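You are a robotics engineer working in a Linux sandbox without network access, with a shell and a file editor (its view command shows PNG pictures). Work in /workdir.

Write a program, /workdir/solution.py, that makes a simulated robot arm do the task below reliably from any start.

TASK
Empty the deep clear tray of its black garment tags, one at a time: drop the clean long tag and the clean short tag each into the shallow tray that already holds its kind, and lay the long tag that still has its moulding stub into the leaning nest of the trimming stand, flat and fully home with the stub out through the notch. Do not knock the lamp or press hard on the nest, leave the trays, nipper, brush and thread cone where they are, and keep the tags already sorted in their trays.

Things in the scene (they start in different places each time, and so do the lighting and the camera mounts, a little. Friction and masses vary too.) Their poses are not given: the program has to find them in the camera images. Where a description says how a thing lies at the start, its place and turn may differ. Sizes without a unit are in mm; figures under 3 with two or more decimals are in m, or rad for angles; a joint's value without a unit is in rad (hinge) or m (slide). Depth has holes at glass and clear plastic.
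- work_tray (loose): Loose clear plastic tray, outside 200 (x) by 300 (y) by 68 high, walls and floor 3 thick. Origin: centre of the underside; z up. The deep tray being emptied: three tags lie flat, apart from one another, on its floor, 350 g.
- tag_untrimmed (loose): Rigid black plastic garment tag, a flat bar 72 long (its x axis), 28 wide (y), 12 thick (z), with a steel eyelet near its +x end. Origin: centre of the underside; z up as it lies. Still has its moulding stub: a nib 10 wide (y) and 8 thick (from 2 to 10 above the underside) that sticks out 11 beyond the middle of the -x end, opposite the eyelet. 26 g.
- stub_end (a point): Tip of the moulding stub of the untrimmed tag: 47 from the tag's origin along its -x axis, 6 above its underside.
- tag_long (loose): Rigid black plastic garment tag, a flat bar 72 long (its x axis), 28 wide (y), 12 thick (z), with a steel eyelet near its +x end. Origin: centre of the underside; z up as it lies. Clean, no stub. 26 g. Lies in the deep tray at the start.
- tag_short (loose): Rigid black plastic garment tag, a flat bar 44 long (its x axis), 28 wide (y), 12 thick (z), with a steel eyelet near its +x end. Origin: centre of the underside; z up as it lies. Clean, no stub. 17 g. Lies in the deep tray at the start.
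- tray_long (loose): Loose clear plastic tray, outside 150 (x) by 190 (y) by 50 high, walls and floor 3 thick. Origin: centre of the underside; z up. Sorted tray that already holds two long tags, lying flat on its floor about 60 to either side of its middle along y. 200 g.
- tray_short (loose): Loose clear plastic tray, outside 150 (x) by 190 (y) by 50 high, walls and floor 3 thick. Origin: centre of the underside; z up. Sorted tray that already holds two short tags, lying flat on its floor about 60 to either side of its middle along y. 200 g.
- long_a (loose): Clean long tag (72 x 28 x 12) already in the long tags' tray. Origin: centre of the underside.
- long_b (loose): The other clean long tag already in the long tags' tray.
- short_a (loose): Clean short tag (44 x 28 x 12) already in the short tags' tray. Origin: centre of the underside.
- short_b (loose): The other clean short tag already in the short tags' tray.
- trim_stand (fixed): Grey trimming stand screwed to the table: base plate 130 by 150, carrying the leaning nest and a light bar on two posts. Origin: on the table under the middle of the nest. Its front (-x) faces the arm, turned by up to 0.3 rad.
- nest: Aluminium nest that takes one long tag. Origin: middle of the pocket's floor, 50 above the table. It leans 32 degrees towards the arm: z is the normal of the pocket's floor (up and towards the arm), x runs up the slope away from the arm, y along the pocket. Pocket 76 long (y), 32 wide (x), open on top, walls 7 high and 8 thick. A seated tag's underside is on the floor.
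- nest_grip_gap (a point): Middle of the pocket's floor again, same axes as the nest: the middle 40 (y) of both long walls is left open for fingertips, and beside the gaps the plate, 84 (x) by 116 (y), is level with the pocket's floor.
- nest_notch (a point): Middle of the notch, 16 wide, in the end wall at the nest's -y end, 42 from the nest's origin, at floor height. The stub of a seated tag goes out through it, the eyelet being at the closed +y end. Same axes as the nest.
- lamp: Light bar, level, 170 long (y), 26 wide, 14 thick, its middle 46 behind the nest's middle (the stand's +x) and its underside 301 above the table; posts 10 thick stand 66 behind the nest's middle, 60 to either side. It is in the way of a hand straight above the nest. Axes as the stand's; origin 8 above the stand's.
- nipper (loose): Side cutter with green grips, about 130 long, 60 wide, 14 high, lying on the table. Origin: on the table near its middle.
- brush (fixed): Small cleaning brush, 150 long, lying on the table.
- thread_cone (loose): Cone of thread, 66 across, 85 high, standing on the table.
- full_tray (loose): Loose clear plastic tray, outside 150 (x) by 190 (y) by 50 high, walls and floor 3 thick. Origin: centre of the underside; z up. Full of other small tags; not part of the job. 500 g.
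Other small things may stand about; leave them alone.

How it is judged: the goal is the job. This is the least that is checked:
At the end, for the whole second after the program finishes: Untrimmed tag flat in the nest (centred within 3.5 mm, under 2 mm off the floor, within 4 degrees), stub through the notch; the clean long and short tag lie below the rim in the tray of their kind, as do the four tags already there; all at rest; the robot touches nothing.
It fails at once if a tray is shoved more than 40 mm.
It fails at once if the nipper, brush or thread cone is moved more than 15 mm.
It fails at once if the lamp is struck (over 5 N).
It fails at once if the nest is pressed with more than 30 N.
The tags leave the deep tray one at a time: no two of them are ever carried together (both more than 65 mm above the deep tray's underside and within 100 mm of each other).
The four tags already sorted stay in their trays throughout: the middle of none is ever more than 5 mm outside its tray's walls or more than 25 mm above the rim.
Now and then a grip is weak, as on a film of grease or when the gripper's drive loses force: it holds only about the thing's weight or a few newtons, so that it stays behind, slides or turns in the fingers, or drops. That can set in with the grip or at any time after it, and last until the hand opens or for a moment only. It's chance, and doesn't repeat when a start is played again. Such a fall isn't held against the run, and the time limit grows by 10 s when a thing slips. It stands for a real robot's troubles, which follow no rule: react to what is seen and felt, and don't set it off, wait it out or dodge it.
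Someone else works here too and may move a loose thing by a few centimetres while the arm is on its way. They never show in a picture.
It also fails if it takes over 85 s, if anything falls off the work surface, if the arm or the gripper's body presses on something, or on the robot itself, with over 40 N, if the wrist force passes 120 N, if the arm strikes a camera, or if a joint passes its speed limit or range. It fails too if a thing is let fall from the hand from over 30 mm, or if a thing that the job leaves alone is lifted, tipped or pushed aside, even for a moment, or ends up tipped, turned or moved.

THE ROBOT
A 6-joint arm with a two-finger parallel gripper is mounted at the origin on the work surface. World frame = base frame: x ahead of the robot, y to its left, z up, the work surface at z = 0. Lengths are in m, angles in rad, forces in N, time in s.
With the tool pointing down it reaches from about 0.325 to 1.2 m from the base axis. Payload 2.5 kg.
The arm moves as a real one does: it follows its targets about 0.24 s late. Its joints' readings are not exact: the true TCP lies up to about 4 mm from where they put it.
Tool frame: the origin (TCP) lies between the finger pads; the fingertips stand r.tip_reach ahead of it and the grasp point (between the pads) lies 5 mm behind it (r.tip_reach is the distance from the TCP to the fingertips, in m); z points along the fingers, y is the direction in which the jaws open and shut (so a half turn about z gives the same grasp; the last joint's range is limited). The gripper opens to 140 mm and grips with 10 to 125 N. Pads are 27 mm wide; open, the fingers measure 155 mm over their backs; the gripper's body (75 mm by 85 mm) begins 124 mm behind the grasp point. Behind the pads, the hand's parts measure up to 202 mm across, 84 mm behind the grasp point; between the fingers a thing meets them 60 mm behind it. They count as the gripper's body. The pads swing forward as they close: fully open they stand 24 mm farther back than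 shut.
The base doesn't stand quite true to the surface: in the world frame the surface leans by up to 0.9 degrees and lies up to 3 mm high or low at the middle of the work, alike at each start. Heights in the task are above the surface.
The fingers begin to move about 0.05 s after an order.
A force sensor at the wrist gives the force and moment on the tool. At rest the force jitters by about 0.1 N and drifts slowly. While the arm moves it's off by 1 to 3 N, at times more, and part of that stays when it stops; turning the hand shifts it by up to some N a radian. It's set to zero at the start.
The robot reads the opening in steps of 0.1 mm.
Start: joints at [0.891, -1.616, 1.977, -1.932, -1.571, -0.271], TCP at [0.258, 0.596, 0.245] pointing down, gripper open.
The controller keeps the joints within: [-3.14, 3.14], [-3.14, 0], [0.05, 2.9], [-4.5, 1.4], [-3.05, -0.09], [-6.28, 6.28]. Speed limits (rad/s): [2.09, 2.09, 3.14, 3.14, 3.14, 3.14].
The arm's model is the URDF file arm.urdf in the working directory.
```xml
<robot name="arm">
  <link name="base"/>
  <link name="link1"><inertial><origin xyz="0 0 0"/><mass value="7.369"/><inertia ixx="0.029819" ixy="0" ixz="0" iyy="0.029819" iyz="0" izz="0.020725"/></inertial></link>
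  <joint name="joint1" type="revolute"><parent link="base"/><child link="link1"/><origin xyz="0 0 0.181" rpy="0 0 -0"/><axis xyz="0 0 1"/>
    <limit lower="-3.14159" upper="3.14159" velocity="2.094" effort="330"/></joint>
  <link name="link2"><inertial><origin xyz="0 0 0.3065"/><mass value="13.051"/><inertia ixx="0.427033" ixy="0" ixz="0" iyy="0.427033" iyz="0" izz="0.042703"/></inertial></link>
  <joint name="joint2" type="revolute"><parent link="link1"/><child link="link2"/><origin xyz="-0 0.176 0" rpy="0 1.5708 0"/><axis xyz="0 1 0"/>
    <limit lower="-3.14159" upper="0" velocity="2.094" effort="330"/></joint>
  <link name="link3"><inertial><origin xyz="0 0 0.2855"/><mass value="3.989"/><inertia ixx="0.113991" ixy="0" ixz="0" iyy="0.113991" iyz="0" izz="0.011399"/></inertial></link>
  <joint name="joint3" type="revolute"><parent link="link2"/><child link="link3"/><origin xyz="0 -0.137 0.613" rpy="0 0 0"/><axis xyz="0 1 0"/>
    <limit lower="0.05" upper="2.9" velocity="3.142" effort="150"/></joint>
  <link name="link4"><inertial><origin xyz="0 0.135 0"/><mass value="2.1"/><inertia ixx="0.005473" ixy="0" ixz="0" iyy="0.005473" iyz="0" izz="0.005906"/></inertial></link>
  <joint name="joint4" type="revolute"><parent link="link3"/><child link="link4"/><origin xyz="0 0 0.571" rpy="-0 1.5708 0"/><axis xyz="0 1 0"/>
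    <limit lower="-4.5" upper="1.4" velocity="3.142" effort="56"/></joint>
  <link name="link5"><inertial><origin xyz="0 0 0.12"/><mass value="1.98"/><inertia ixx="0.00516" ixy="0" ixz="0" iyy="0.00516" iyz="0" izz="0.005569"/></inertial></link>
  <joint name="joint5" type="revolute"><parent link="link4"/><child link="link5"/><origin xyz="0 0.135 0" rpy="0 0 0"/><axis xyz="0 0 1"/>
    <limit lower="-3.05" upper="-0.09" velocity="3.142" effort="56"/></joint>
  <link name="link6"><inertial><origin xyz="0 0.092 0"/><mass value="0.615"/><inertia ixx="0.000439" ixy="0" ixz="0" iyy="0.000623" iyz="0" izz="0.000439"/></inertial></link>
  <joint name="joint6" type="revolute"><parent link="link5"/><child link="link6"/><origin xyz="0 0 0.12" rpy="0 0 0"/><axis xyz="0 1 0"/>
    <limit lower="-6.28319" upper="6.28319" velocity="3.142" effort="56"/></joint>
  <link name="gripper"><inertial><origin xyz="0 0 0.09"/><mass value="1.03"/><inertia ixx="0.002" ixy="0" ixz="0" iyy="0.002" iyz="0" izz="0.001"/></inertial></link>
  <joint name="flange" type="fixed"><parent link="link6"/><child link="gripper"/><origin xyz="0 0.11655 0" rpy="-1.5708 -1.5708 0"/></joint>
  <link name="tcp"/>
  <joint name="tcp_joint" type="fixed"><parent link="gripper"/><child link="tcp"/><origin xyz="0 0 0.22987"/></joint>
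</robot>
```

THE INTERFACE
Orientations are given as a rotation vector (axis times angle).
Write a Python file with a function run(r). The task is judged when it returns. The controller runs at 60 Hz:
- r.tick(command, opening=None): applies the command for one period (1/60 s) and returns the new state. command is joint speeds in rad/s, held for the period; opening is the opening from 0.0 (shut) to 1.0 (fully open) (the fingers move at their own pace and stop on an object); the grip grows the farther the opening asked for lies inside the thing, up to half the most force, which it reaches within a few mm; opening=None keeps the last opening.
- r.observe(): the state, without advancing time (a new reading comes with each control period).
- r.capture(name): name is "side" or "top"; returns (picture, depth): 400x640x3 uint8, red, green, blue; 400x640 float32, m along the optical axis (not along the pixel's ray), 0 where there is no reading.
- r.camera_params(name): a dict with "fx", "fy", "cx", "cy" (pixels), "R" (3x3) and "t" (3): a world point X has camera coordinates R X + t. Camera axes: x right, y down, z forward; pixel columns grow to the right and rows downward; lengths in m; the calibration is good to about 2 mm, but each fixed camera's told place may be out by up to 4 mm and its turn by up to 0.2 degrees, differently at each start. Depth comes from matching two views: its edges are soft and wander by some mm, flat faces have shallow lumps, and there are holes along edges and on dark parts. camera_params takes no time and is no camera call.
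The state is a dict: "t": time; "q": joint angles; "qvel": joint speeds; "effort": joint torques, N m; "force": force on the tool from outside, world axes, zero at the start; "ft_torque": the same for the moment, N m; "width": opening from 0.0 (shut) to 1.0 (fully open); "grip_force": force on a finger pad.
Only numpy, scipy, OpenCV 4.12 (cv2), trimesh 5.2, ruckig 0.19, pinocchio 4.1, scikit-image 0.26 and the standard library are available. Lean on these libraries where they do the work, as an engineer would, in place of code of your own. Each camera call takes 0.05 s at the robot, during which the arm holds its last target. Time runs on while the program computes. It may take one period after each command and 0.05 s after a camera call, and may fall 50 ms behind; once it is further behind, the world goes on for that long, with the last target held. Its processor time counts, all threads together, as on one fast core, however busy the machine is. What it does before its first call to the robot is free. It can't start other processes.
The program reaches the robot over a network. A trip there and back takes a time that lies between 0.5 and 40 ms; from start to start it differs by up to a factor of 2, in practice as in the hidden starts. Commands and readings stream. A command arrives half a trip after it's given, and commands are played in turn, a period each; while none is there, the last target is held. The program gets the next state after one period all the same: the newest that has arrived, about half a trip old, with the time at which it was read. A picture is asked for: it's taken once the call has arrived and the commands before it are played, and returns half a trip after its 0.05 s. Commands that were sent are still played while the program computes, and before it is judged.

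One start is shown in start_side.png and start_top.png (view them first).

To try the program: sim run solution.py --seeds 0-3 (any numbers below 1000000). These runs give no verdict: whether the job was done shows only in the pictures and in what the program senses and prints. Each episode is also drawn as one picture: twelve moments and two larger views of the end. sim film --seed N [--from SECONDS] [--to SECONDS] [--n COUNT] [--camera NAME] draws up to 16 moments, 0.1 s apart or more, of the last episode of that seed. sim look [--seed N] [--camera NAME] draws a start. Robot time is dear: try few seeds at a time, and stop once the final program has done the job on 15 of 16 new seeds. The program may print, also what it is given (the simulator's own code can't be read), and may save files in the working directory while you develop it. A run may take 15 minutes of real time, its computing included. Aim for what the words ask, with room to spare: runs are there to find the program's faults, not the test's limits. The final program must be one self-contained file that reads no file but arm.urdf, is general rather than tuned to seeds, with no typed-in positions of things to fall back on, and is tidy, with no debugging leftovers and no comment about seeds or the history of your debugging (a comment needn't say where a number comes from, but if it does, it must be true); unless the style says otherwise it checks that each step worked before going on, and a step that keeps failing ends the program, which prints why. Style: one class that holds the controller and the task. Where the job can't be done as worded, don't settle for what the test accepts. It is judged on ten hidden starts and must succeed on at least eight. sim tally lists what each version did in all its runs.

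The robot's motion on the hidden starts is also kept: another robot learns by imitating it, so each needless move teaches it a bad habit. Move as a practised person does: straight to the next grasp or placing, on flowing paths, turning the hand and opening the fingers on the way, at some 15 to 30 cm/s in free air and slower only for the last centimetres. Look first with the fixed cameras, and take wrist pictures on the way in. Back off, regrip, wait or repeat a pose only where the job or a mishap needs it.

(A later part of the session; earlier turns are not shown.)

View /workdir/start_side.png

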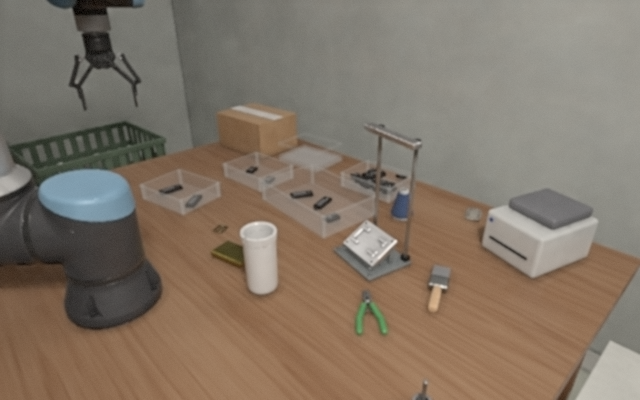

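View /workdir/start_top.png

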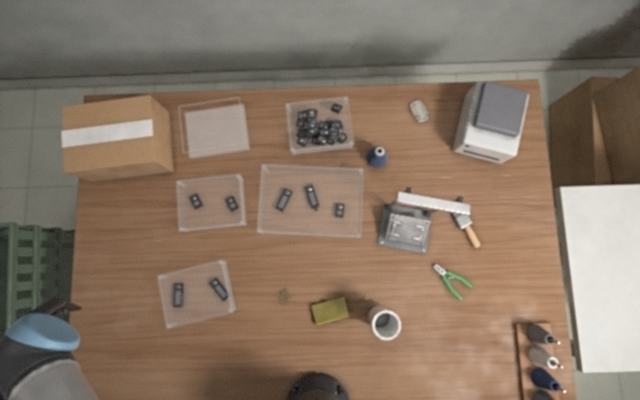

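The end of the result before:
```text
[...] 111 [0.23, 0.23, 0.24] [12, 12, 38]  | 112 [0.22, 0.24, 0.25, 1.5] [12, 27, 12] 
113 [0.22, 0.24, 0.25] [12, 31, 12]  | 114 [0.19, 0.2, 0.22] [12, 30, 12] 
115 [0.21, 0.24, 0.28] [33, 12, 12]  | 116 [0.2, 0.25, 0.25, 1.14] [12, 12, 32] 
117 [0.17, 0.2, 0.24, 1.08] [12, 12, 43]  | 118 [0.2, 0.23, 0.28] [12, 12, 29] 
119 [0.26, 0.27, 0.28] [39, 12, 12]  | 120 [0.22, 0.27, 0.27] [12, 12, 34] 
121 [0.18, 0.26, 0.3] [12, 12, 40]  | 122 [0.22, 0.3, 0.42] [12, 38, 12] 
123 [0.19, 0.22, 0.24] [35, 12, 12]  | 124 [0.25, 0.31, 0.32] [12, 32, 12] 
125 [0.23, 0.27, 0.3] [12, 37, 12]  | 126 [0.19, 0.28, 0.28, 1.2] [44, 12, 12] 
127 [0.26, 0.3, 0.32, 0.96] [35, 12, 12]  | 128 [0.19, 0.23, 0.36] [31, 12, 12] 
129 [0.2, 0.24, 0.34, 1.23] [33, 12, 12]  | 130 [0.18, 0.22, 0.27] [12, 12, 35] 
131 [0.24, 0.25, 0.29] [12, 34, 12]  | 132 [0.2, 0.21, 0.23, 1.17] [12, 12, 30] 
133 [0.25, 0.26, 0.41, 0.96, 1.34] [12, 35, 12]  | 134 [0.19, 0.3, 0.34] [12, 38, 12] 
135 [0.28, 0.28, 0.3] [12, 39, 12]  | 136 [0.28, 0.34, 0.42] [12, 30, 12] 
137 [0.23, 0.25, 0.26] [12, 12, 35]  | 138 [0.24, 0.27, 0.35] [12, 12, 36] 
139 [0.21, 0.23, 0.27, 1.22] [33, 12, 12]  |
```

```bash
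cd /workdir; wc -l solution.py; awk 'length>120{print FILENAME": "FNR" "length}' solution.py; sed -n 1,42p solution.py; sed -n 112,460p solution.py
```

```bash
cd /workdir; sed -n 585,950p solution.py
```

```text
954 solution.py
solution.py: 427 121
solution.py: 568 121
solution.py: 761 121
"""Empty the deep tray: sort the two clean tags and seat the untrimmed one in the nest.

Poses are 4x4 matrices in the table's frame (z is the height above the surface), in metres.
The cameras place things to some millimetres only, so the tray's floor and the walls of the
nest's pocket are found by touch. A mishap that calls for a new look and a new grasp raises
InterruptedError; one that ends the job raises RuntimeError.
"""
from collections import deque
from itertools import combinations, product
from types import SimpleNamespace

import cv2
import numpy as np
import pinocchio as pin
from scipy import linalg, ndimage, optimize
from scipy.spatial.distance import cdist

DT = 1 / 60
JOINT_SPEED = 0.85 * np.array([2.09, 2.09, 3.14, 3.14, 3.14, 3.14])
SERVO = (0.206, 0.010)      # a, b: a joint q follows its target u as u = q + a q' + b q''
SPEED, ACCELERATION, TURN_SPEED, JAW_SPEED = 0.26, 0.7, 1.2, 0.11
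TRIES = 6

FULL_OPENING, PAD_WIDTH, PAD_THICKNESS = 0.140, 0.027, 0.0075
TIP_HEIGHT = 0.0035         # of the fingertips over the underside of a held tag
GRASP_PLAY, RELEASE_PLAY = 0.022, 0.008     # how much wider than the tag the jaws stand
TAG_LENGTH = {"short": 0.044, "long": 0.072, "untrimmed": 0.072}
TAG_WIDTH, TAG_HEIGHT, STUB_LENGTH = 0.028, 0.012, 0.011
LIGHT_GRIP = TAG_WIDTH - 0.0008     # an opening that grips with some 10 N: the tag slides rather than press hard
FEEBLE_GRIP = 4.0           # N: below this a tag may shift in the fingers
DEEP_TRAY, SHALLOW_TRAY, TRAY_WALL = (0.200, 0.300, 0.068), (0.150, 0.190, 0.050), 0.003
TRAY_LIP = 0.006            # a tray's rim looks this much longer and wider than its foot
POCKET_WALL, POCKET_PLAY = 0.007, 0.002
NEST_HEIGHT, NEST_LEAN, NEST_PLATE = 0.050, np.radians(32), (0.084, 0.116)
LAMP_BEHIND, LAMP_TOP, LAMP_SIZE = 0.046, 0.315, (0.026, 0.170)
ENTRY_ROLL, ENTRY_PITCH = np.radians(18), np.radians(15)
LEADING_CORNER = np.array([TAG_LENGTH["untrimmed"] / 2, -TAG_WIDTH / 2, 0])     # in the tag's frame
SEATED_CORNER = np.array([TAG_WIDTH / 2, TAG_LENGTH["untrimmed"] / 2, 0])       # in the nest's frame
RING = np.array([[0, 0, 0], *([np.cos(a), np.sin(a), 0] for a in np.arange(12) * np.pi / 6)])


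def shift(x=0.0, y=0.0, z=0.0):
def outline(tag):
    return apply(tag.pose, rectangle(TAG_LENGTH[tag.kind], TAG_WIDTH, 9, TAG_HEIGHT))


def walls(tray, levels):
    """Points in the middle of a tray's walls, at some heights up to the rim."""
    length, width, height = tray.size
    return apply(tray.pose, np.vstack([rectangle(length - TRAY_WALL, width - TRAY_WALL, 36, z)
                                       for z in np.linspace(height, 0.01, levels)]))


def inside(tray, pose):
    return bool(np.all(abs(local(tray.pose, pose[:3, 3])[:2]) < np.array(tray.size[:2]) / 2))


class TagSorter:
    def __init__(self, robot):
        self.model = pin.buildModelFromUrdf("arm.urdf")
        self.data = self.model.createData()
        self.tcp = self.model.getFrameId("tcp")
        a, b = SERVO
        self.servo_step = linalg.expm(DT * np.array([[0, 1, 0], [-1 / b, -a / b, 1 / b], [0, 0, 0]]))[:2]
        self.robot = robot
        self.state = robot.observe()
        self.target = self.planned_q = self.state["q"].copy()
        self.servo = np.array([self.target, np.zeros(6)])
        self.wrenches = deque(maxlen=10)
        self.clock = self.last_jolt = 0.0
        self.halt(np.zeros(6))
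        self.opening = self.wanted_opening = FULL_OPENING
        self.held, self.weakest, self.floor_felt = None, np.inf, False

    # ------------------------------------------------------------------ the job

    def run(self):
        self.survey()
        clean = sorted((self.todo["long"], self.todo["short"]),
                       key=lambda tag: np.linalg.norm(tag.pose[:3, 3] - self.goal()[:3]))
        self.waiting = [tag.kind for tag in clean] + ["untrimmed"]
        while self.waiting:
            self.deliver(self.todo[self.waiting.pop(0)])
        for tag in clean:
            self.search(tag, tag.pose[:3, 3])
            if not self.is_sorted(tag):
                self.deliver(tag)
                self.search(tag, tag.pose[:3, 3])
            if not self.is_sorted(tag):
                raise RuntimeError(f"the {tag.kind} tag does not stay in its tray")
        print(f"Done after {self.state['t']:.1f} s: both clean tags are seen in their trays, the third in the nest.")

    def deliver(self, tag):
        """Bring a tag to its place; after a mishap, find it and begin again."""
        for _ in range(TRIES):
            try:
                self.pick(tag)
                if tag.kind != "untrimmed":
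                    self.put_in_tray(tag, self.trays[tag.kind])
                    return
                if not (self.grasp.true and self.put_in_nest()):
                    self.put_in_tray(tag, self.trays["deep"])
                    raise InterruptedError("laid back in the deep tray for a better grasp")
                if self.is_seated():
                    tag.pose = self.nest @ turn(z=np.pi / 2)
                    return
                place = self.nest[:3, 3]
                print(f"{self.state['t']:.1f} s, {tag.kind} tag: not seated in the nest")
            except InterruptedError as mishap:
                place = tag.pose[:3, 3]
                print(f"{self.state['t']:.1f} s, {tag.kind} tag: {mishap}")
            self.search(tag, place)
            if self.is_sorted(tag):
                return
        raise RuntimeError(f"the {tag.kind} tag is not in its place after {TRIES} tries")

    def pick(self, tag):
        def aim():
            self.grasp = self.plan_grasp(tag)
            if self.grasp.room < 0.006:
                self.make_room(tag)
                raise InterruptedError("the fingers had no room, so some was made")
            return tag.pose @ self.grasp.grip, self.grasp.opening

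        goal = self.approach(aim, [tag] if tag.island else [])
        on_nest = self.over_nest(tag.pose[:3, 3])
        slow_part = DEEP_TRAY[2] if self.grasp.room < 0.009 else 0.012
        swing = pad_setback(self.grasp.opening) - pad_setback(self.grasp.span)
        floor_error = 0.0
        if self.floor_felt or not tag.flat:
            felt, rise = self.descend(goal, slow_part, 0.005 if on_nest else 0.025), swing + 0.001
            blocked = self.goal()[2] - goal[2, 3] > 0.005
        else:
            felt, rise = self.descend(goal @ shift(z=0.014), slow_part + 0.013, 0.011), swing + TIP_HEIGHT
            floor_error = self.goal()[2] + rise - goal[2, 3]
            blocked = abs(floor_error) > 0.009
        if blocked:
            raise InterruptedError("the fingers did not get down beside it")
        if felt:
            self.follow(self.stroke(straight(-goal[:3, 2] * rise)) - 0.12)
        self.close(0.012 if on_nest else JAW_SPEED)
        if floor_error:
            self.table = self.table @ shift(z=floor_error)
            self.rest[2] -= floor_error
            self.floor_felt = True
        self.held, self.weakest = tag, np.inf
        self.grasp.true &= abs(self.width() - TAG_WIDTH + 0.002) < 0.004
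        tag.as_surveyed = False

    def make_room(self, tag):
        """Take away a neighbour that has to go anyway, or else move the tag itself."""
        for kind in self.waiting:
            if np.linalg.norm(self.todo[kind].pose[:2, 3] - tag.pose[:2, 3]) < 0.06:
                self.waiting.remove(kind)
                return self.deliver(self.todo[kind])
        return self.pull_clear(tag)

    def pull_clear(self, tag):
        """Press the shut fingertips lightly on a tag and draw it away from what it lies against."""
        points = self.obstacles(tag)
        points = points[points[:, 2] < 0.1] * [1, 1, 0]
        half = tag.pose[:3, 0] * [1, 1, 0] * (TAG_LENGTH[tag.kind] - TAG_WIDTH) / 2

        def gap(way):
            middle = tag.pose[:3, 3] * [1, 1, 0] + way
            return line_distance(points, middle - half, middle + half).min(initial=0.045)

        least = min(gap(0), TAG_WIDTH / 2 + 0.004) - 0.002
        ways = [way for way in np.vstack([RING[1:] * distance for distance in (0.03, 0.06, 0.1)])
                if all(gap(way * share) > least for share in np.linspace(0.1, 1, 10))]
        way = max(ways, key=lambda way: gap(way) - 0.1 * np.linalg.norm(way), default=np.zeros(3))
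        yaw = self.goal()[5] / 2 + wrap(yaw_of(tag.pose) - self.goal()[5] / 2, np.pi)
        press = np.r_[tag.pose[:3, 3] + [0, 0, TAG_HEIGHT + self.robot.tip_reach - 0.008], 0, 0, yaw]
        if gap(way) < gap(0) + 0.004 or min(self.lamp_room(press), self.lamp_room(press + straight(way))) < 0.005:
            raise RuntimeError(f"there is no room for the fingers at the {tag.kind} tag")
        press[:3] += 0.004 * way / np.linalg.norm(way)
        if not self.descend(self.approach(lambda: (hand_pose(press), 0.0), []), 0.016, 0.008):
            return
        unloaded = np.mean(list(self.wrenches)[:5], 0)[2]
        end = self.stroke(straight(way), 0.04, self.clock + 0.5)
        while self.clock < end:
            self.step()
            self.rest[2] += 0.00018 * DT * (self.state["force"][2] - unloaded - 6.0)
        tag.pose = shift(*way) @ tag.pose

    def close(self, speed):
        """Shut the jaws on a tag. Closing slowly, the hand gives way to a tag that cannot move."""
        yielding = speed < JAW_SPEED
        if yielding:
            self.follow(self.end_time() + 0.15)
        axes, unloaded = hand_pose(self.goal())[:3, :3], np.mean(self.wrenches, 0)[:3]
        while self.opening > max(self.width() - 0.012, 0) and self.state["grip_force"] < 50:
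            self.wanted_opening = max(self.opening - speed * DT, 0)
            self.step()
            if yielding:
                self.rest[:3] += DT * axes @ ([0.0003, 0.0006, 0.0002] * ((self.state["force"] - unloaded) @ axes))
        self.wanted_opening = 0.0
        self.follow(self.clock + 0.04)
        if self.width() < 0.005:
            raise InterruptedError("the fingers closed on nothing")

    def release(self):
        self.opening = self.width() - 0.002
        self.wanted_opening = self.width() + RELEASE_PLAY + (0.004 if self.state["grip_force"] > 30 else 0)
        self.held = None
        self.follow(self.clock + 0.18)

    def put_in_tray(self, tag, tray):
        def aim():
            return self.free_spot(tag, tray) @ turn(x=roll) @ self.grasp.grip, 0.0

        on_edge = self.width() < TAG_HEIGHT + 0.002
        roll = 0.55 if on_edge and tray is self.trays["deep"] else 0.0      # so that it topples flat
        for _ in range(TRIES):
            goal = self.approach(aim, self.tags_in(tray, tag))
            self.descend(shift(z=0.002) @ goal, *((0.006, 0.025) if tag.flat else (0.03, 0.016)))
            if self.goal()[2] - goal[2, 3] < (0.02 if tag.flat else 0.035):
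                self.release()
                tag.pose = goal @ np.linalg.inv(self.grasp.grip)
                return
            self.refresh(self.look_at(tray.pose[:3, 3], 0.1), tag)
        raise RuntimeError(f"something is in the way in the tray meant for the {tag.kind} tag")

    def put_in_nest(self):
        """Enter the pocket corner first, slide home and lay the tag flat. False if it is still in the hand."""
        up = self.nest[:3, 2]
        entries = [SEATED_CORNER - [0.005, 0.014, 0], SEATED_CORNER - [0.011, 0.024, 0]]
        arrival = self.travel(self.cornered(entries[0]), up)
        while self.clock < arrival:
            self.follow(self.clock + DT / 2)
            if self.weakest < FEEBLE_GRIP:
                self.brake()
                return False
        for entry in entries:
            if entry is not entries[0]:
                self.follow(self.stroke(self.to(self.cornered(entry + [0, 0, 0.025]))) - 0.1)
            felt = self.descend(self.cornered(entry - [0, 0, 0.006]), 0.018, 0.016)
            home = self.feel_corner() if felt and self.corner()[2] < 0.006 else None
            if home is not None and self.lay_flat(home):
                self.release()
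                return True
            self.follow(self.stroke(straight(up * 0.025)) - 0.1)
            if not felt or self.weakest < FEEBLE_GRIP:
                break
        return False

    def feel_corner(self):
        """From the pocket's floor, slide to the end wall and then the upper wall; where the corner belongs."""
        across, along, up = self.nest[:3, :3].T
        home = self.corner()
        dip = POCKET_WALL - 0.002       # of the sliding corner, below the top of the walls
        for axis, back_off, way, speed, tilt in ((1, up * 0.002, along * 0.036, 0.025, ENTRY_PITCH),
                                                 (0, along * -0.0015, across * 0.02, 0.02, ENTRY_ROLL)):
            self.follow(self.stroke(straight(back_off)) - 0.1)
            if not self.follow(self.stroke(straight(way), speed, ramp=0.15), way):
                return None
            home[axis] = self.corner()[axis] + dip * np.tan(tilt) - POCKET_PLAY
        return home

    def lay_flat(self, home):
        """Level the tag just above the floor and set it down; False if it comes to rest on a wall."""
        down = -self.nest[:3, 2]
        self.opening = self.wanted_opening = LIGHT_GRIP
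        hover = np.r_[home[:2], max(home[2], -0.002) + 0.004]
        self.follow(self.stroke(self.to(self.cornered(hover, 0, np.radians(3))), ramp=0.4) - 0.5)
        if not self.follow(self.end_time() - 0.1, down):
            self.follow(self.stroke(self.to(self.cornered([*home[:2], min(home[2], 0)], 0, 0)), 0.004, ramp=0.15), down)
        middle = local(self.nest, (hand_pose(self.goal()) @ np.linalg.inv(self.grasp.grip))[:3, 3])
        if middle[2] < home[2] + 0.005 or self.weakest < FEEBLE_GRIP:      # a feeble grip lets it slide in early
            return True
        self.wanted_opening = 0.0
        return False

    def cornered(self, corner, roll=ENTRY_ROLL, pitch=ENTRY_PITCH):
        """The hand's pose that holds the tag's leading corner lowest, at a point of the nest's frame."""
        return (self.nest @ shift(*corner) @ turn(x=-pitch) @ turn(y=roll) @ turn(z=np.pi / 2)
                @ shift(*-LEADING_CORNER) @ self.grasp.grip)

    def corner(self):
        """Where the held tag's leading corner is, in the nest's frame."""
        return local(self.nest, apply(hand_pose(self.goal()) @ np.linalg.inv(self.grasp.grip), LEADING_CORNER))

    def is_sorted(self, tag):
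        tray = self.trays.get(tag.kind)
        return tray is not None and inside(tray, tag.pose) and tag.pose[2, 3] + TAG_HEIGHT < tray.size[2] - 0.004

    def tags_in(self, tray, without=None):
        return [tag for tag in self.tags if tag is not without and inside(tray, tag.pose)]

    def over_nest(self, point):
        x, y, z = local(self.nest, point)
        return abs(x) < NEST_PLATE[0] / 2 + 0.005 and abs(y) < NEST_PLATE[1] / 2 + 0.005 and z > -0.008

    # ------------------------------------------------------------------ choosing grasps and places

    def plan_grasp(self, tag):
        """The plainest grasp that has room: across the middle, or else off centre, tilted or by the ends."""
        length = TAG_LENGTH[tag.kind]
        points = self.obstacles(tag)
        holds = [(side * (length / 2 - 0.012), 0, 0, TAG_WIDTH) for side in (0, 1, -1)]
        if tag.kind != "untrimmed":
            holds += [(0, aside, np.pi / 2, length) for aside in (0, 0.008, -0.008)]
        best = None
        for tilt, (x, y, yaw, span), play in product((0, 0.35, -0.35, 0.6, -0.6), holds, (GRASP_PLAY, 0.014)):
            plain = tilt == x == yaw == 0
            hold = planar(x, y, yaw, TIP_HEIGHT + PAD_WIDTH / 2 * abs(np.sin(tilt)) * 0.6)
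            if abs(wrap(yaw_of(tag.pose @ hold) - self.goal()[5] / 2)) > np.pi / 2:
                hold = hold @ turn(z=np.pi)
            grip = hold @ turn(y=tilt) @ shift(z=self.robot.tip_reach - pad_setback(span)) @ turn(x=np.pi)
            room = min(self.hand_room(local(tag.pose @ grip, points), span + play),
                       self.lamp_room(hand_coords(tag.pose @ grip, self.goal()[5])))
            merit = min(room, 0.009) - 0.004 * abs(tilt) - 0.002 * (not plain) - 0.1 * (GRASP_PLAY - play)
            if best is None or merit > best.merit:
                best = SimpleNamespace(grip=grip, span=span, opening=span + play, room=room, merit=merit,
                                       true=plain and tag.flat)
            if room > 0.009:
                break
        return best

    def obstacles(self, tag):
        """Points on whatever rises beside a tag."""
        points = np.vstack([*(walls(tray, 4) for tray in self.trays.values()), self.clutter,
                            *(outline(other) for other in self.tags if other is not tag)])
        x, y, z = local(tag.pose, points).T
        return points[(np.hypot(x, y) < 0.2) & (z > (0.03 if self.over_nest(tag.pose[:3, 3]) else 0.005))]

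    def hand_room(self, points, opening):
        """The least distance of points in the tool's frame from the pads, the links and the body."""
        points = np.c_[abs(points[:, :2]), points[:, 2] - self.robot.tip_reach + pad_setback(opening)]
        parts = (((0, 0, -0.072), (PAD_WIDTH / 2, opening / 2 + PAD_THICKNESS, 0)),
                 ((0, 0, -0.14), (0.02, 0.375 * opening + 0.05, -0.072)),
                 ((0, 0, -0.3), (0.045, 0.045, -0.14)))
        return min(box_distance(points, *part).min(initial=1.0) for part in parts)

    def free_spot(self, tag, tray):
        """The pose on a tray's floor, near its middle, that leaves room around the tag and the fingers."""
        points = np.vstack([walls(tray, 1), *map(outline, self.tags_in(tray, tag))]) * [1, 1, 0]
        body = np.array([TAG_LENGTH[tag.kind] / 2, TAG_WIDTH / 2, 1])
        pads = np.array([PAD_WIDTH / 2, (self.grasp.span + RELEASE_PLAY) / 2 + PAD_THICKNESS, 1])
        hold = planar(*self.grasp.grip[:2, 3], yaw_of(self.grasp.grip))
        flip = np.pi * round(wrap(yaw_of(tag.pose) - yaw_of(tray.pose)) / np.pi)

        def spot(x, y, yaw):
            return tray.pose @ planar(x, y, yaw + flip, TRAY_WALL)

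        def merit(place):
            pose = spot(*place)
            room = min(box_distance(local(pose, points), -body, body).min(),
                       box_distance(local(pose @ hold, points), -pads, pads).min())
            return min(room, 0.015) - 0.1 * np.hypot(*place[:2]) - 0.003 * abs(place[2])

        across = np.linspace(-0.012, 0.012, 5) * (8 if tray.size == DEEP_TRAY else 1)
        return spot(*max(product(np.linspace(-0.024, 0.024, 5), across, (0, -0.3, 0.3)), key=merit))

    def spheres(self, q):
        """Centres and radii of spheres that wrap the arm and the hand."""
        hand = np.linalg.solve(self.table, self.forward(q))
        elbow, wrist_1, wrist_2, wrist_3 = (local(self.table, self.data.oMi[joint].translation) for joint in range(3, 7))
        housing = np.linspace(-0.2, 1.2, 6)[:, None]        # the wrist's housings stand out beyond its joints
        arm = np.vstack([np.linspace(elbow, wrist_1, 12), wrist_1 + housing * (wrist_2 - wrist_1),
                         wrist_2 + housing[:-1] * (wrist_3 - wrist_2), wrist_3, wrist_3 - 0.025 * hand[:3, 2]])
        behind, aside, radii = np.array([(0, 0, 0.03), (0.035, 0, 0.035), (0.08, 0.04, 0.035), (0.08, -0.04, 0.035),
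                                         (0.12, 0.035, 0.035), (0.12, -0.035, 0.035), (0.16, 0, 0.05), (0.2, 0, 0.05),
                                         (0.24, 0, 0.05), (0.28, 0, 0.05), (0.31, 0, 0.055)]).T
        return np.vstack([arm, apply(hand, np.c_[0 * aside, aside, -behind])]), np.r_[np.full(len(arm), 0.06), radii]

    def lamp_room(self, coords):
        centres, radii = self.spheres(self.inverse(coords))
        return (cdist(centres, self.lamp).min(1) - radii).min()

    def hidden(self, camera, points, q):
        """Whether the robot stands between a camera and any of some points."""
        centres, radii = self.spheres(q)
        return any((line_distance(centres, self.cameras[camera].origin, point) < radii).any() for point in points)

    # ------------------------------------------------------------------ seeing: the first look

    def survey(self):
        """Find the table, the stand, the trays and the tags before moving."""
        picture, depth = self.top_view()
        side_picture, side_depth = self.robot.capture("side")
        self.side_detail = self.detail(side_picture)
        self.cameras = {"top": self.calibrate("top", depth), "side": self.calibrate("side", side_depth)}
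        plane = np.mean([camera.plane for camera in self.cameras.values()], 0)
        self.table = shift(z=plane[2]) @ turn(plane[1], -plane[0])
        self.halt(self.measured())
        self.find_stand(picture, depth)
        self.find_trays(depth)
        self.ground = np.nan_to_num(self.heights(depth))
        self.ground[self.footprints(self.tags, depth.shape)] = 0.0
        standing = ndimage.binary_opening((self.ground > 0.006) & ~self.covered(depth, 0.2), np.ones((2, 2)))
```

```text
        count, labels, stats, _ = cv2.connectedComponentsWithStats(mask.astype(np.uint8), connectivity=4)
        for label in range(1, count):
            column, row, columns, rows, area = stats[label]
            if not 40 < area < 450:
                continue
            patch, corner = labels[row:row + rows, column:column + columns] == label, [[row], [column]]
            surface = self.points(tuple(np.argwhere(patch).T + corner), depth)
            frame = self.nest if self.over_nest(np.median(surface, 0)) else np.eye(4)
            low, top, high = np.percentile(local(frame, surface)[:, 2], [20, 50, 80])
            where = tuple(np.argwhere(ndimage.binary_fill_holes(patch)).T + corner)
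            points = local(frame, self.on_plane(where, frame @ shift(z=top - TAG_HEIGHT / 2)))[:, :2]
            variance, axes = np.linalg.eigh(np.cov(points.T))
            width, length = np.sqrt(12 * variance)
            across, along = ((points - points.mean(0)) @ axes).T
            taper = np.subtract(*(abs(across[a > a.max() - 0.0055]).mean() for a in (along, -along)))
            axis = axes[:, 1] * (1 if taper > 0 else -1)
            pose = frame @ planar(*points.mean(0), np.arctan2(axis[1], axis[0]), max(top - TAG_HEIGHT, 0))
            yield SimpleNamespace(pose=pose, width=width, length=length, taper=abs(taper), short=length < 0.056,
                                  level=high - low < 0.007 and top < TAG_HEIGHT + 0.008)

    def islands(self, depth):
        """The tags that lie flat in trays: clear plastic gives no depth, so each is an island of readings."""
        return [blob for blob in self.blobs(depth > 0, depth)
                if blob.level and 0.016 < blob.width < 0.036 and 0.036 < blob.length < 0.083]

    def locate(self, tag, blob):
        """Take a tag's pose from its patch, whose x axis points away from the narrower end."""
        stub = tag.kind == "untrimmed"
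        tag.pose = blob.pose @ shift(0.0021 * stub)     # the stub draws the patch's centroid this far towards it
        in_tray = any(inside(tray, tag.pose) for tray in self.trays.values())
        whole = abs(blob.width - TAG_WIDTH) < 0.006 and abs(blob.length - TAG_LENGTH[tag.kind] - 0.004 * stub) < 0.007
        tag.flat = blob.level and whole and not self.over_nest(tag.pose[:3, 3]) and (blob.taper > 0.0015 or not stub)
        tag.island = in_tray and tag.flat
        if tag.island:
            tag.pose[2, 3] = TRAY_WALL
        tag.as_surveyed = False

    def refresh(self, depth, without=None):
        """Follow the tags and trays that someone has moved; returns the tags seen and the tags moved."""
        blobs = self.islands(depth)
        tags = [tag for tag in self.tags if tag is not without]
        before = [(tray, self.tags_in(tray, without)) for tray in self.trays.values()]
        gaps = np.array([[np.linalg.norm(tag.pose[:2, 3] - blob.pose[:2, 3]) + (blob.short != (tag.kind == "short"))
                          for blob in blobs] for tag in tags]).reshape(len(tags), len(blobs))
        seen, moved = set(), set()
        for i, j in zip(*optimize.linear_sum_assignment(np.minimum(gaps, 0.07))):
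            tag, blob = tags[i], blobs[j]
            whole = blob.width > TAG_WIDTH - 0.003 and blob.length > TAG_LENGTH[tag.kind] - 0.003
            if gaps[i, j] < 0.07 and whole:
                seen.add(id(tag))
                if gaps[i, j] > 0.006 or abs(wrap(yaw_of(tag.pose) - yaw_of(blob.pose), np.pi)) > 0.15:
                    self.locate(tag, blob)
                    moved.add(id(tag))
        for tray, contents in before:
            if moved & set(map(id, contents)):
                old = tray.pose
                self.fit_tray(tray, self.hole_field(depth), 0.05)
                for tag in contents:
                    if id(tag) not in seen and np.linalg.norm(tray.pose[:2, 3] - old[:2, 3]) > 0.006:
                        tag.pose, tag.as_surveyed = tray.pose @ np.linalg.solve(old, tag.pose), False
                        moved.add(id(tag))
        return seen, moved

    def watch(self, tags, last_chance):
        """Glance at tags on the way, from above or else from the side; returns whether they have moved."""
        wanted = set(map(id, tags))
        middles = [tag.pose[:3, 3] for tag in tags]
        if not self.hidden("top", [point for tag in tags for point in outline(tag)[::9]], self.servo[0]):
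            seen, moved = self.refresh(self.robot.capture("top")[1], self.held)
            if wanted & (seen | moved):
                return bool(wanted & moved)
        elif not last_chance or self.look_the_same(tags):
            return False
        place = np.mean(middles, 0)
        if self.held:
            self.refresh(self.look_at(place, 0.1), self.held)
        else:
            self.search(tags[0], place)
        return True

    def look_the_same(self, tags):
        """Whether the side camera still shows these tags as at the first look, as far as it can tell."""
        tags = [tag for tag in tags if tag.as_surveyed and not self.hidden("side", outline(tag)[::9], self.servo[0])]
        if not tags:
            return True
        detail = self.detail(self.robot.capture("side")[0])
        for tag in tags:
            pixels = self.pixels("side", np.vstack([outline(tag), outline(tag) - [0, 0, TAG_HEIGHT]])).astype(int)
            window = tuple(slice(max(low - 1, 0), high + 3) for low, high in zip(pixels.min(1), pixels.max(1)))
            if np.corrcoef(detail[window].ravel(), self.side_detail[window].ravel())[0, 1] < 0.72:
                return False
        return True

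    def search(self, tag, place):
        """Find a tag near a place: it is the fitting patch that is new since the first look and no other tag."""
        radius = 0.075
        for _ in range(3):
            depth = self.look_at(place, radius)
            self.refresh(depth, tag)
            others = self.footprints([other for other in self.tags if other is not tag], depth.shape)
            ground = np.where(others, TRAY_WALL + TAG_HEIGHT, self.ground)
            new = (self.heights(depth) - ground > 0.006) & ~self.covered(depth, 0.11)
            new &= ndimage.binary_dilation(ndimage.binary_opening(new, np.ones((3, 3))), iterations=2)

            def doubt(blob):
                return (np.linalg.norm(blob.pose[:2, 3] - place[:2]) / 0.1
                        + (abs(blob.length - TAG_LENGTH[tag.kind]) + abs(blob.width - TAG_WIDTH)) / 0.015)

            blob = min(self.blobs(new, depth), key=doubt, default=None)
            if blob is None or doubt(blob) > 30 * radius:
                radius = 0.15
            elif self.hidden("top", blob.pose[:3, 3] + 0.05 * RING, self.servo[0]):
                place = blob.pose[:3, 3]
            else:
                self.locate(tag, blob)
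                return
        raise RuntimeError(f"the {tag.kind} tag is lost from sight")

    def is_seated(self):
        """Whether the pocket has risen by a tag's thickness, evenly along and across it."""
        depth = self.look_at(self.nest[:3, 3], 0.035)
        spots = np.array(list(product(np.linspace(-0.008, 0.008, 6), np.linspace(-0.027, 0.027, 20), [TAG_HEIGHT])))
        where = tuple(self.pixels("top", apply(self.nest, spots)).round().astype(int))
        rays = self.cameras["top"].rays[where]
        rise = (self.heights(depth)[where] - self.ground[where]) * (rays @ self.nest[:3, 2]) / rays[:, 2]
        in_view = np.isfinite(rise) & (abs(self.ground[where] - NEST_HEIGHT) < 0.02)    # the lamp may hide a part
        x, y = spots[:, 0], spots[:, 1]
        parts = [part & in_view for part in (x < 0, x > 0, y < -0.01, abs(y) < 0.01, y > 0.01)]
        errors = [np.median(rise[part]) - TAG_HEIGHT for part in parts if part.sum() > 8]
        return len(errors) >= 3 and np.abs(errors).max() < 0.003

    def look_at(self, place, radius):
        """The top camera's depth, after the least move that clears its view of a place."""
        ring = place + radius * RING
        if self.hidden("top", ring, self.inverse(self.goal())):
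            raised = self.raised(self.goal(), self.cruise_height(self.goal(), self.goal()))
            for distance, angle in product(np.arange(0, 0.45, 0.03), np.radians([180, 90, -90, 135, -135, 45, -45, 0])):
                coords = raised + straight([distance * np.cos(angle), distance * np.sin(angle), 0])
                q = self.inverse(coords)
                if (np.hypot(*coords[:2]) > 0.36 and q[2] < 2.6 and not self.hidden("top", ring, q)
                        and self.lamp_room(coords) > 0.025):
                    self.travel(hand_pose(coords))
                    break
        self.follow(self.end_time())
        return self.top_view()[1]

    # ------------------------------------------------------------------ seeing: pixels

    def pixels(self, camera, points):
        """Rows and columns, stacked on the first axis, at which a camera sees points."""
        u, v, w = np.moveaxis(apply(self.cameras[camera].matrix, points), -1, 0)
        return np.array([v / w, u / w])

    def points(self, where, depth):
        top = self.cameras["top"]
        return top.origin + top.rays[where] * depth[where][:, None]

    def heights(self, depth):
        top = self.cameras["top"]
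        return np.where(depth > 0, float(top.origin[2]) + top.rays[..., 2] * depth, np.nan)

    def on_plane(self, where, plane):
        """Where the top camera's rays through some pixels meet the xy plane of a pose."""
        top = self.cameras["top"]
        rays = top.rays[where]
        return top.origin + rays * ((plane[:3, 3] - top.origin) @ plane[:3, 2] / (rays @ plane[:3, 2]))[:, None]

    def covered(self, depth, height):
        """The pixels on or next to anything above a height, such as the arm."""
        return cv2.dilate((self.heights(depth) > height).astype(np.uint8), np.ones((7, 7), np.uint8)) > 0

    def footprints(self, tags, shape):
        """The top camera's pixels that show some tags, with a margin."""
        mask = np.zeros(shape, np.uint8)
        for tag in tags:
            stub = STUB_LENGTH if tag.kind == "untrimmed" else 0.0
            rim = rectangle(TAG_LENGTH[tag.kind] + stub + 0.006, TAG_WIDTH + 0.006, 2, TAG_HEIGHT / 2) - [stub / 2, 0, 0]
            cv2.fillConvexPoly(mask, self.pixels("top", apply(tag.pose, rim))[::-1].T.round().astype(np.int32, "C"), 1)
        return mask > 0

    @staticmethod
    def detail(picture):
        """A picture's tag-sized contrasts, without noise and broad shading."""
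        red = np.log(picture[..., 0].astype(np.float32) + 8)
        return cv2.GaussianBlur(red, (0, 0), 0.7) - cv2.GaussianBlur(red, (0, 0), 4)

    # ------------------------------------------------------------------ moving

    def approach(self, aim, watched):
        """Travel until it is time to start down. aim() gives the goal and the opening, anew if watched tags move."""
        def set_off():
            goal, opening = aim()
            arrival = self.travel(goal)
            if not self.held:
                while self.planned(self.clock)[2] < DEEP_TRAY[2] + self.robot.tip_reach:
                    self.step()
                self.wanted_opening = opening
            return goal, arrival

        goal, arrival = set_off()
        for lead in (0.7, 0.0):
            if watched and (lead == 0 or arrival - lead > self.clock + 0.4):
                self.follow(arrival - lead)
                if self.watch(watched, lead == 0):
                    goal, new_arrival = set_off()
                    arrival = max(arrival, new_arrival)
        self.follow(arrival)
        while not self.held and abs(self.wanted_opening - self.opening) > 0.03:
            self.step()
        return goal

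    def cruise_height(self, start, end):
        """The TCP's height that passes over the trays and whatever else stands along a line."""
        near = line_distance(self.clutter[:, :2], start[:2], end[:2]) < 0.07
        beside_stand = np.any(abs(local(self.stand, self.clutter[near])[:, :2]) > 0.11, axis=1)
        return self.clutter[near][beside_stand, 2].max(initial=DEEP_TRAY[2]) + 0.028 + self.robot.tip_reach

    @staticmethod
    def raised(coords, height, back=None):
        """The coordinates drawn back, by default along the fingers, up to a height."""
        back = -hand_pose(coords)[:3, 2] if back is None else back
        return coords + straight(back * max(height - coords[2], 0) / back[2])

    def travel(self, goal, back=None):
        """Plan the way up, across and over a goal, clear of the lamp; returns the time at which to start down."""
        start = self.goal()
        end = hand_coords(goal, np.clip(start[5], -1.6, 1.6))     # keeps the last joint within its range
        height = self.cruise_height(start, end)
        lifted, over = self.raised(start, height), self.raised(end, height, back)
        time = self.clock
        if lifted[2] > start[2] + 0.002:
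            time = max(self.stroke(lifted - start) - 0.5, self.clock + 0.2)
        room = min(0.03, self.lamp_room(lifted) - 0.003, self.lamp_room(over) - 0.003)
        for bulge in np.arange(0, 0.25, 0.04):
            via = (lifted + over) / 2 - straight(self.stand[:3, 0] * bulge)
            path = np.vstack([np.linspace(lifted, via, 6)[1:], np.linspace(via, over, 6)[1:-1]])
            if all(self.lamp_room(coords) > room for coords in path):
                break
        else:
            raise RuntimeError("there is no way past the lamp")
        for stop in [via, over] if bulge else [over]:
            time = self.stroke(stop - self.goal(), start=max(time, self.clock)) - 0.45
        return time

    def descend(self, goal, slow_part, creep):
        """Go down to a goal, the last part slowly; stops and returns True at a touch."""
        way = self.to(goal)
        share = min((slow_part + 0.25 * creep) / np.linalg.norm(way[:3]), 1.0)
        arrival = self.stroke(way * (1 - share))
        self.stroke(way * share, creep, max(arrival - 0.3, self.clock), ramp=0.12)
        return self.follow(self.end_time(), way[:3])

    def stroke(self, way, speed=SPEED, start=None, ramp=None):
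        """Add a smooth straight move to the plan; moves that overlap in time blend. Returns its end time."""
        span = max(np.linalg.norm(way[:3]) / speed, np.linalg.norm(way[3:]) / TURN_SPEED)
        ramp = ramp or np.clip(np.sqrt(span * speed / ACCELERATION), 0.12, 0.45)
        span = max(span, ramp)
        start = self.clock if start is None else start
        self.plan = np.vstack([self.plan, np.r_[start, ramp, way / span], np.r_[start + span, ramp, -way / span]])
        return start + span + ramp

    def planned(self, time):
        """The hand's coordinates at a time. Each row of the plan is a start, a ramp time and a change of velocity."""
        ramp = self.plan[:, 1]
        phase = np.maximum((time - self.plan[:, 0]) / ramp, 0)
        return self.rest + (ramp * np.where(phase < 1, phase ** 3 - phase ** 4 / 2, phase - 0.5)) @ self.plan[:, 2:]

    def end_time(self):
        return self.plan[:, :2].sum(1).max(initial=self.clock)

    def goal(self):
        """The coordinates at which the plan ends."""
        return self.planned(self.end_time())

    def to(self, pose):
        """The way from the plan's end to a pose."""
        goal = self.goal()
        return hand_coords(pose, goal[5]) - goal

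    def halt(self, coords):
        self.rest, self.plan = coords, np.empty((0, 8))

    def brake(self):
        """Drop the rest of the plan and come smoothly to rest."""
        here = self.planned(self.clock)
        velocity = (self.planned(self.clock + DT) - here) / DT
        self.rest = here - velocity
        self.plan = np.array([np.r_[self.clock - 1.5, 1.0, velocity], np.r_[self.clock, 0.3, -velocity]])
        self.follow(self.end_time())

    def follow(self, until, feel=None):
        """Play the plan up to a time. With a direction to feel in, stop at a touch and return True."""
        while self.clock < until:
            self.step()
            if self.held and self.width() < 0.003:
                self.held.pose = shift(*self.planned(self.clock - 0.1)[:2])
                self.held = None
                self.brake()
                raise InterruptedError("it slipped out of the fingers")
            if feel is not None and self.touched(feel / np.linalg.norm(feel)):
                self.halt(self.measured() - straight(feel / np.linalg.norm(feel) * 0.0002))
                self.last_jolt = self.clock
                return True
        return False

    def touched(self, direction):
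        """Whether the wrist has just felt a push against a direction; the calmer the arm, the finer the test."""
        history = np.array(self.wrenches)
        change = history[-1] - history[:-3].mean(0)
        if self.clock - self.last_jolt < 0.4:
            return -change[:3] @ direction > 3.5 + 20 * abs(self.servo[1]).max()
        return -change[:3] @ direction > 1.6 or np.linalg.norm(change[3:]) > 0.14

    # ------------------------------------------------------------------ the controller

    def forward(self, q):
        pin.framesForwardKinematics(self.model, self.data, q)
        return self.data.oMf[self.tcp].homogeneous

    def inverse(self, coords):
        pose, q = self.table @ hand_pose(coords), self.planned_q
        for _ in range(20):
            error = pin.log6(pin.SE3(np.linalg.solve(self.forward(q), pose))).vector
            change = np.linalg.solve(pin.computeFrameJacobian(self.model, self.data, q, self.tcp), error)
            q = q + change / max(1.0, abs(change).max() / 0.7)
            if abs(change).max() < 1e-3:
                break
        return q

    def measured(self):
        return hand_coords(np.linalg.solve(self.table, self.forward(self.state["q"])), self.planned(self.clock)[5])

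    def width(self):
        return self.state["width"] * FULL_OPENING

    def advance_servo(self):
        self.servo = self.servo_step @ np.vstack([self.servo, self.target])
        self.clock += DT

    def step(self):
        """One control period: lead the target so that a model of the lagging servo stays on the plan."""
        if abs(self.servo[1]).max() > 0.02:     # the arm went on while a picture was taken
            for _ in range(min(round((self.robot.observe()["t"] - self.state["t"]) / DT), 8)):
                self.advance_servo()
        before, now, after = (self.inverse(self.planned(self.clock + k * DT)) for k in (-1, 0, 1))
        self.planned_q = after
        q, speed = self.servo
        planned_speed = (after - before) / (2 * DT)
        fast = abs(planned_speed).max() > 0.1
        if fast:
            self.last_jolt = self.clock
        bandwidth = 10.0 if fast else 24.0
        acceleration = ((after - 2 * now + before) / DT ** 2
                        + 2 * bandwidth * (planned_speed - speed) + bandwidth ** 2 * (now - q))
        wanted = q + (speed + acceleration * DT / 2) * (SERVO[0] + DT / 2) + acceleration * SERVO[1]
        command = (wanted - self.target) / DT
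        command /= max(1.0, np.max(abs(command) / JOINT_SPEED))
        self.target = self.target + command * DT
        self.opening += np.clip(self.wanted_opening - self.opening, -JAW_SPEED * DT, JAW_SPEED * DT)
        self.state = self.robot.tick(command, self.opening / FULL_OPENING)
        self.weakest = min(self.weakest, self.state["grip_force"])
        self.wrenches.append(np.r_[self.state["force"], self.state["ft_torque"]])
        self.advance_servo()


def run(r):
```

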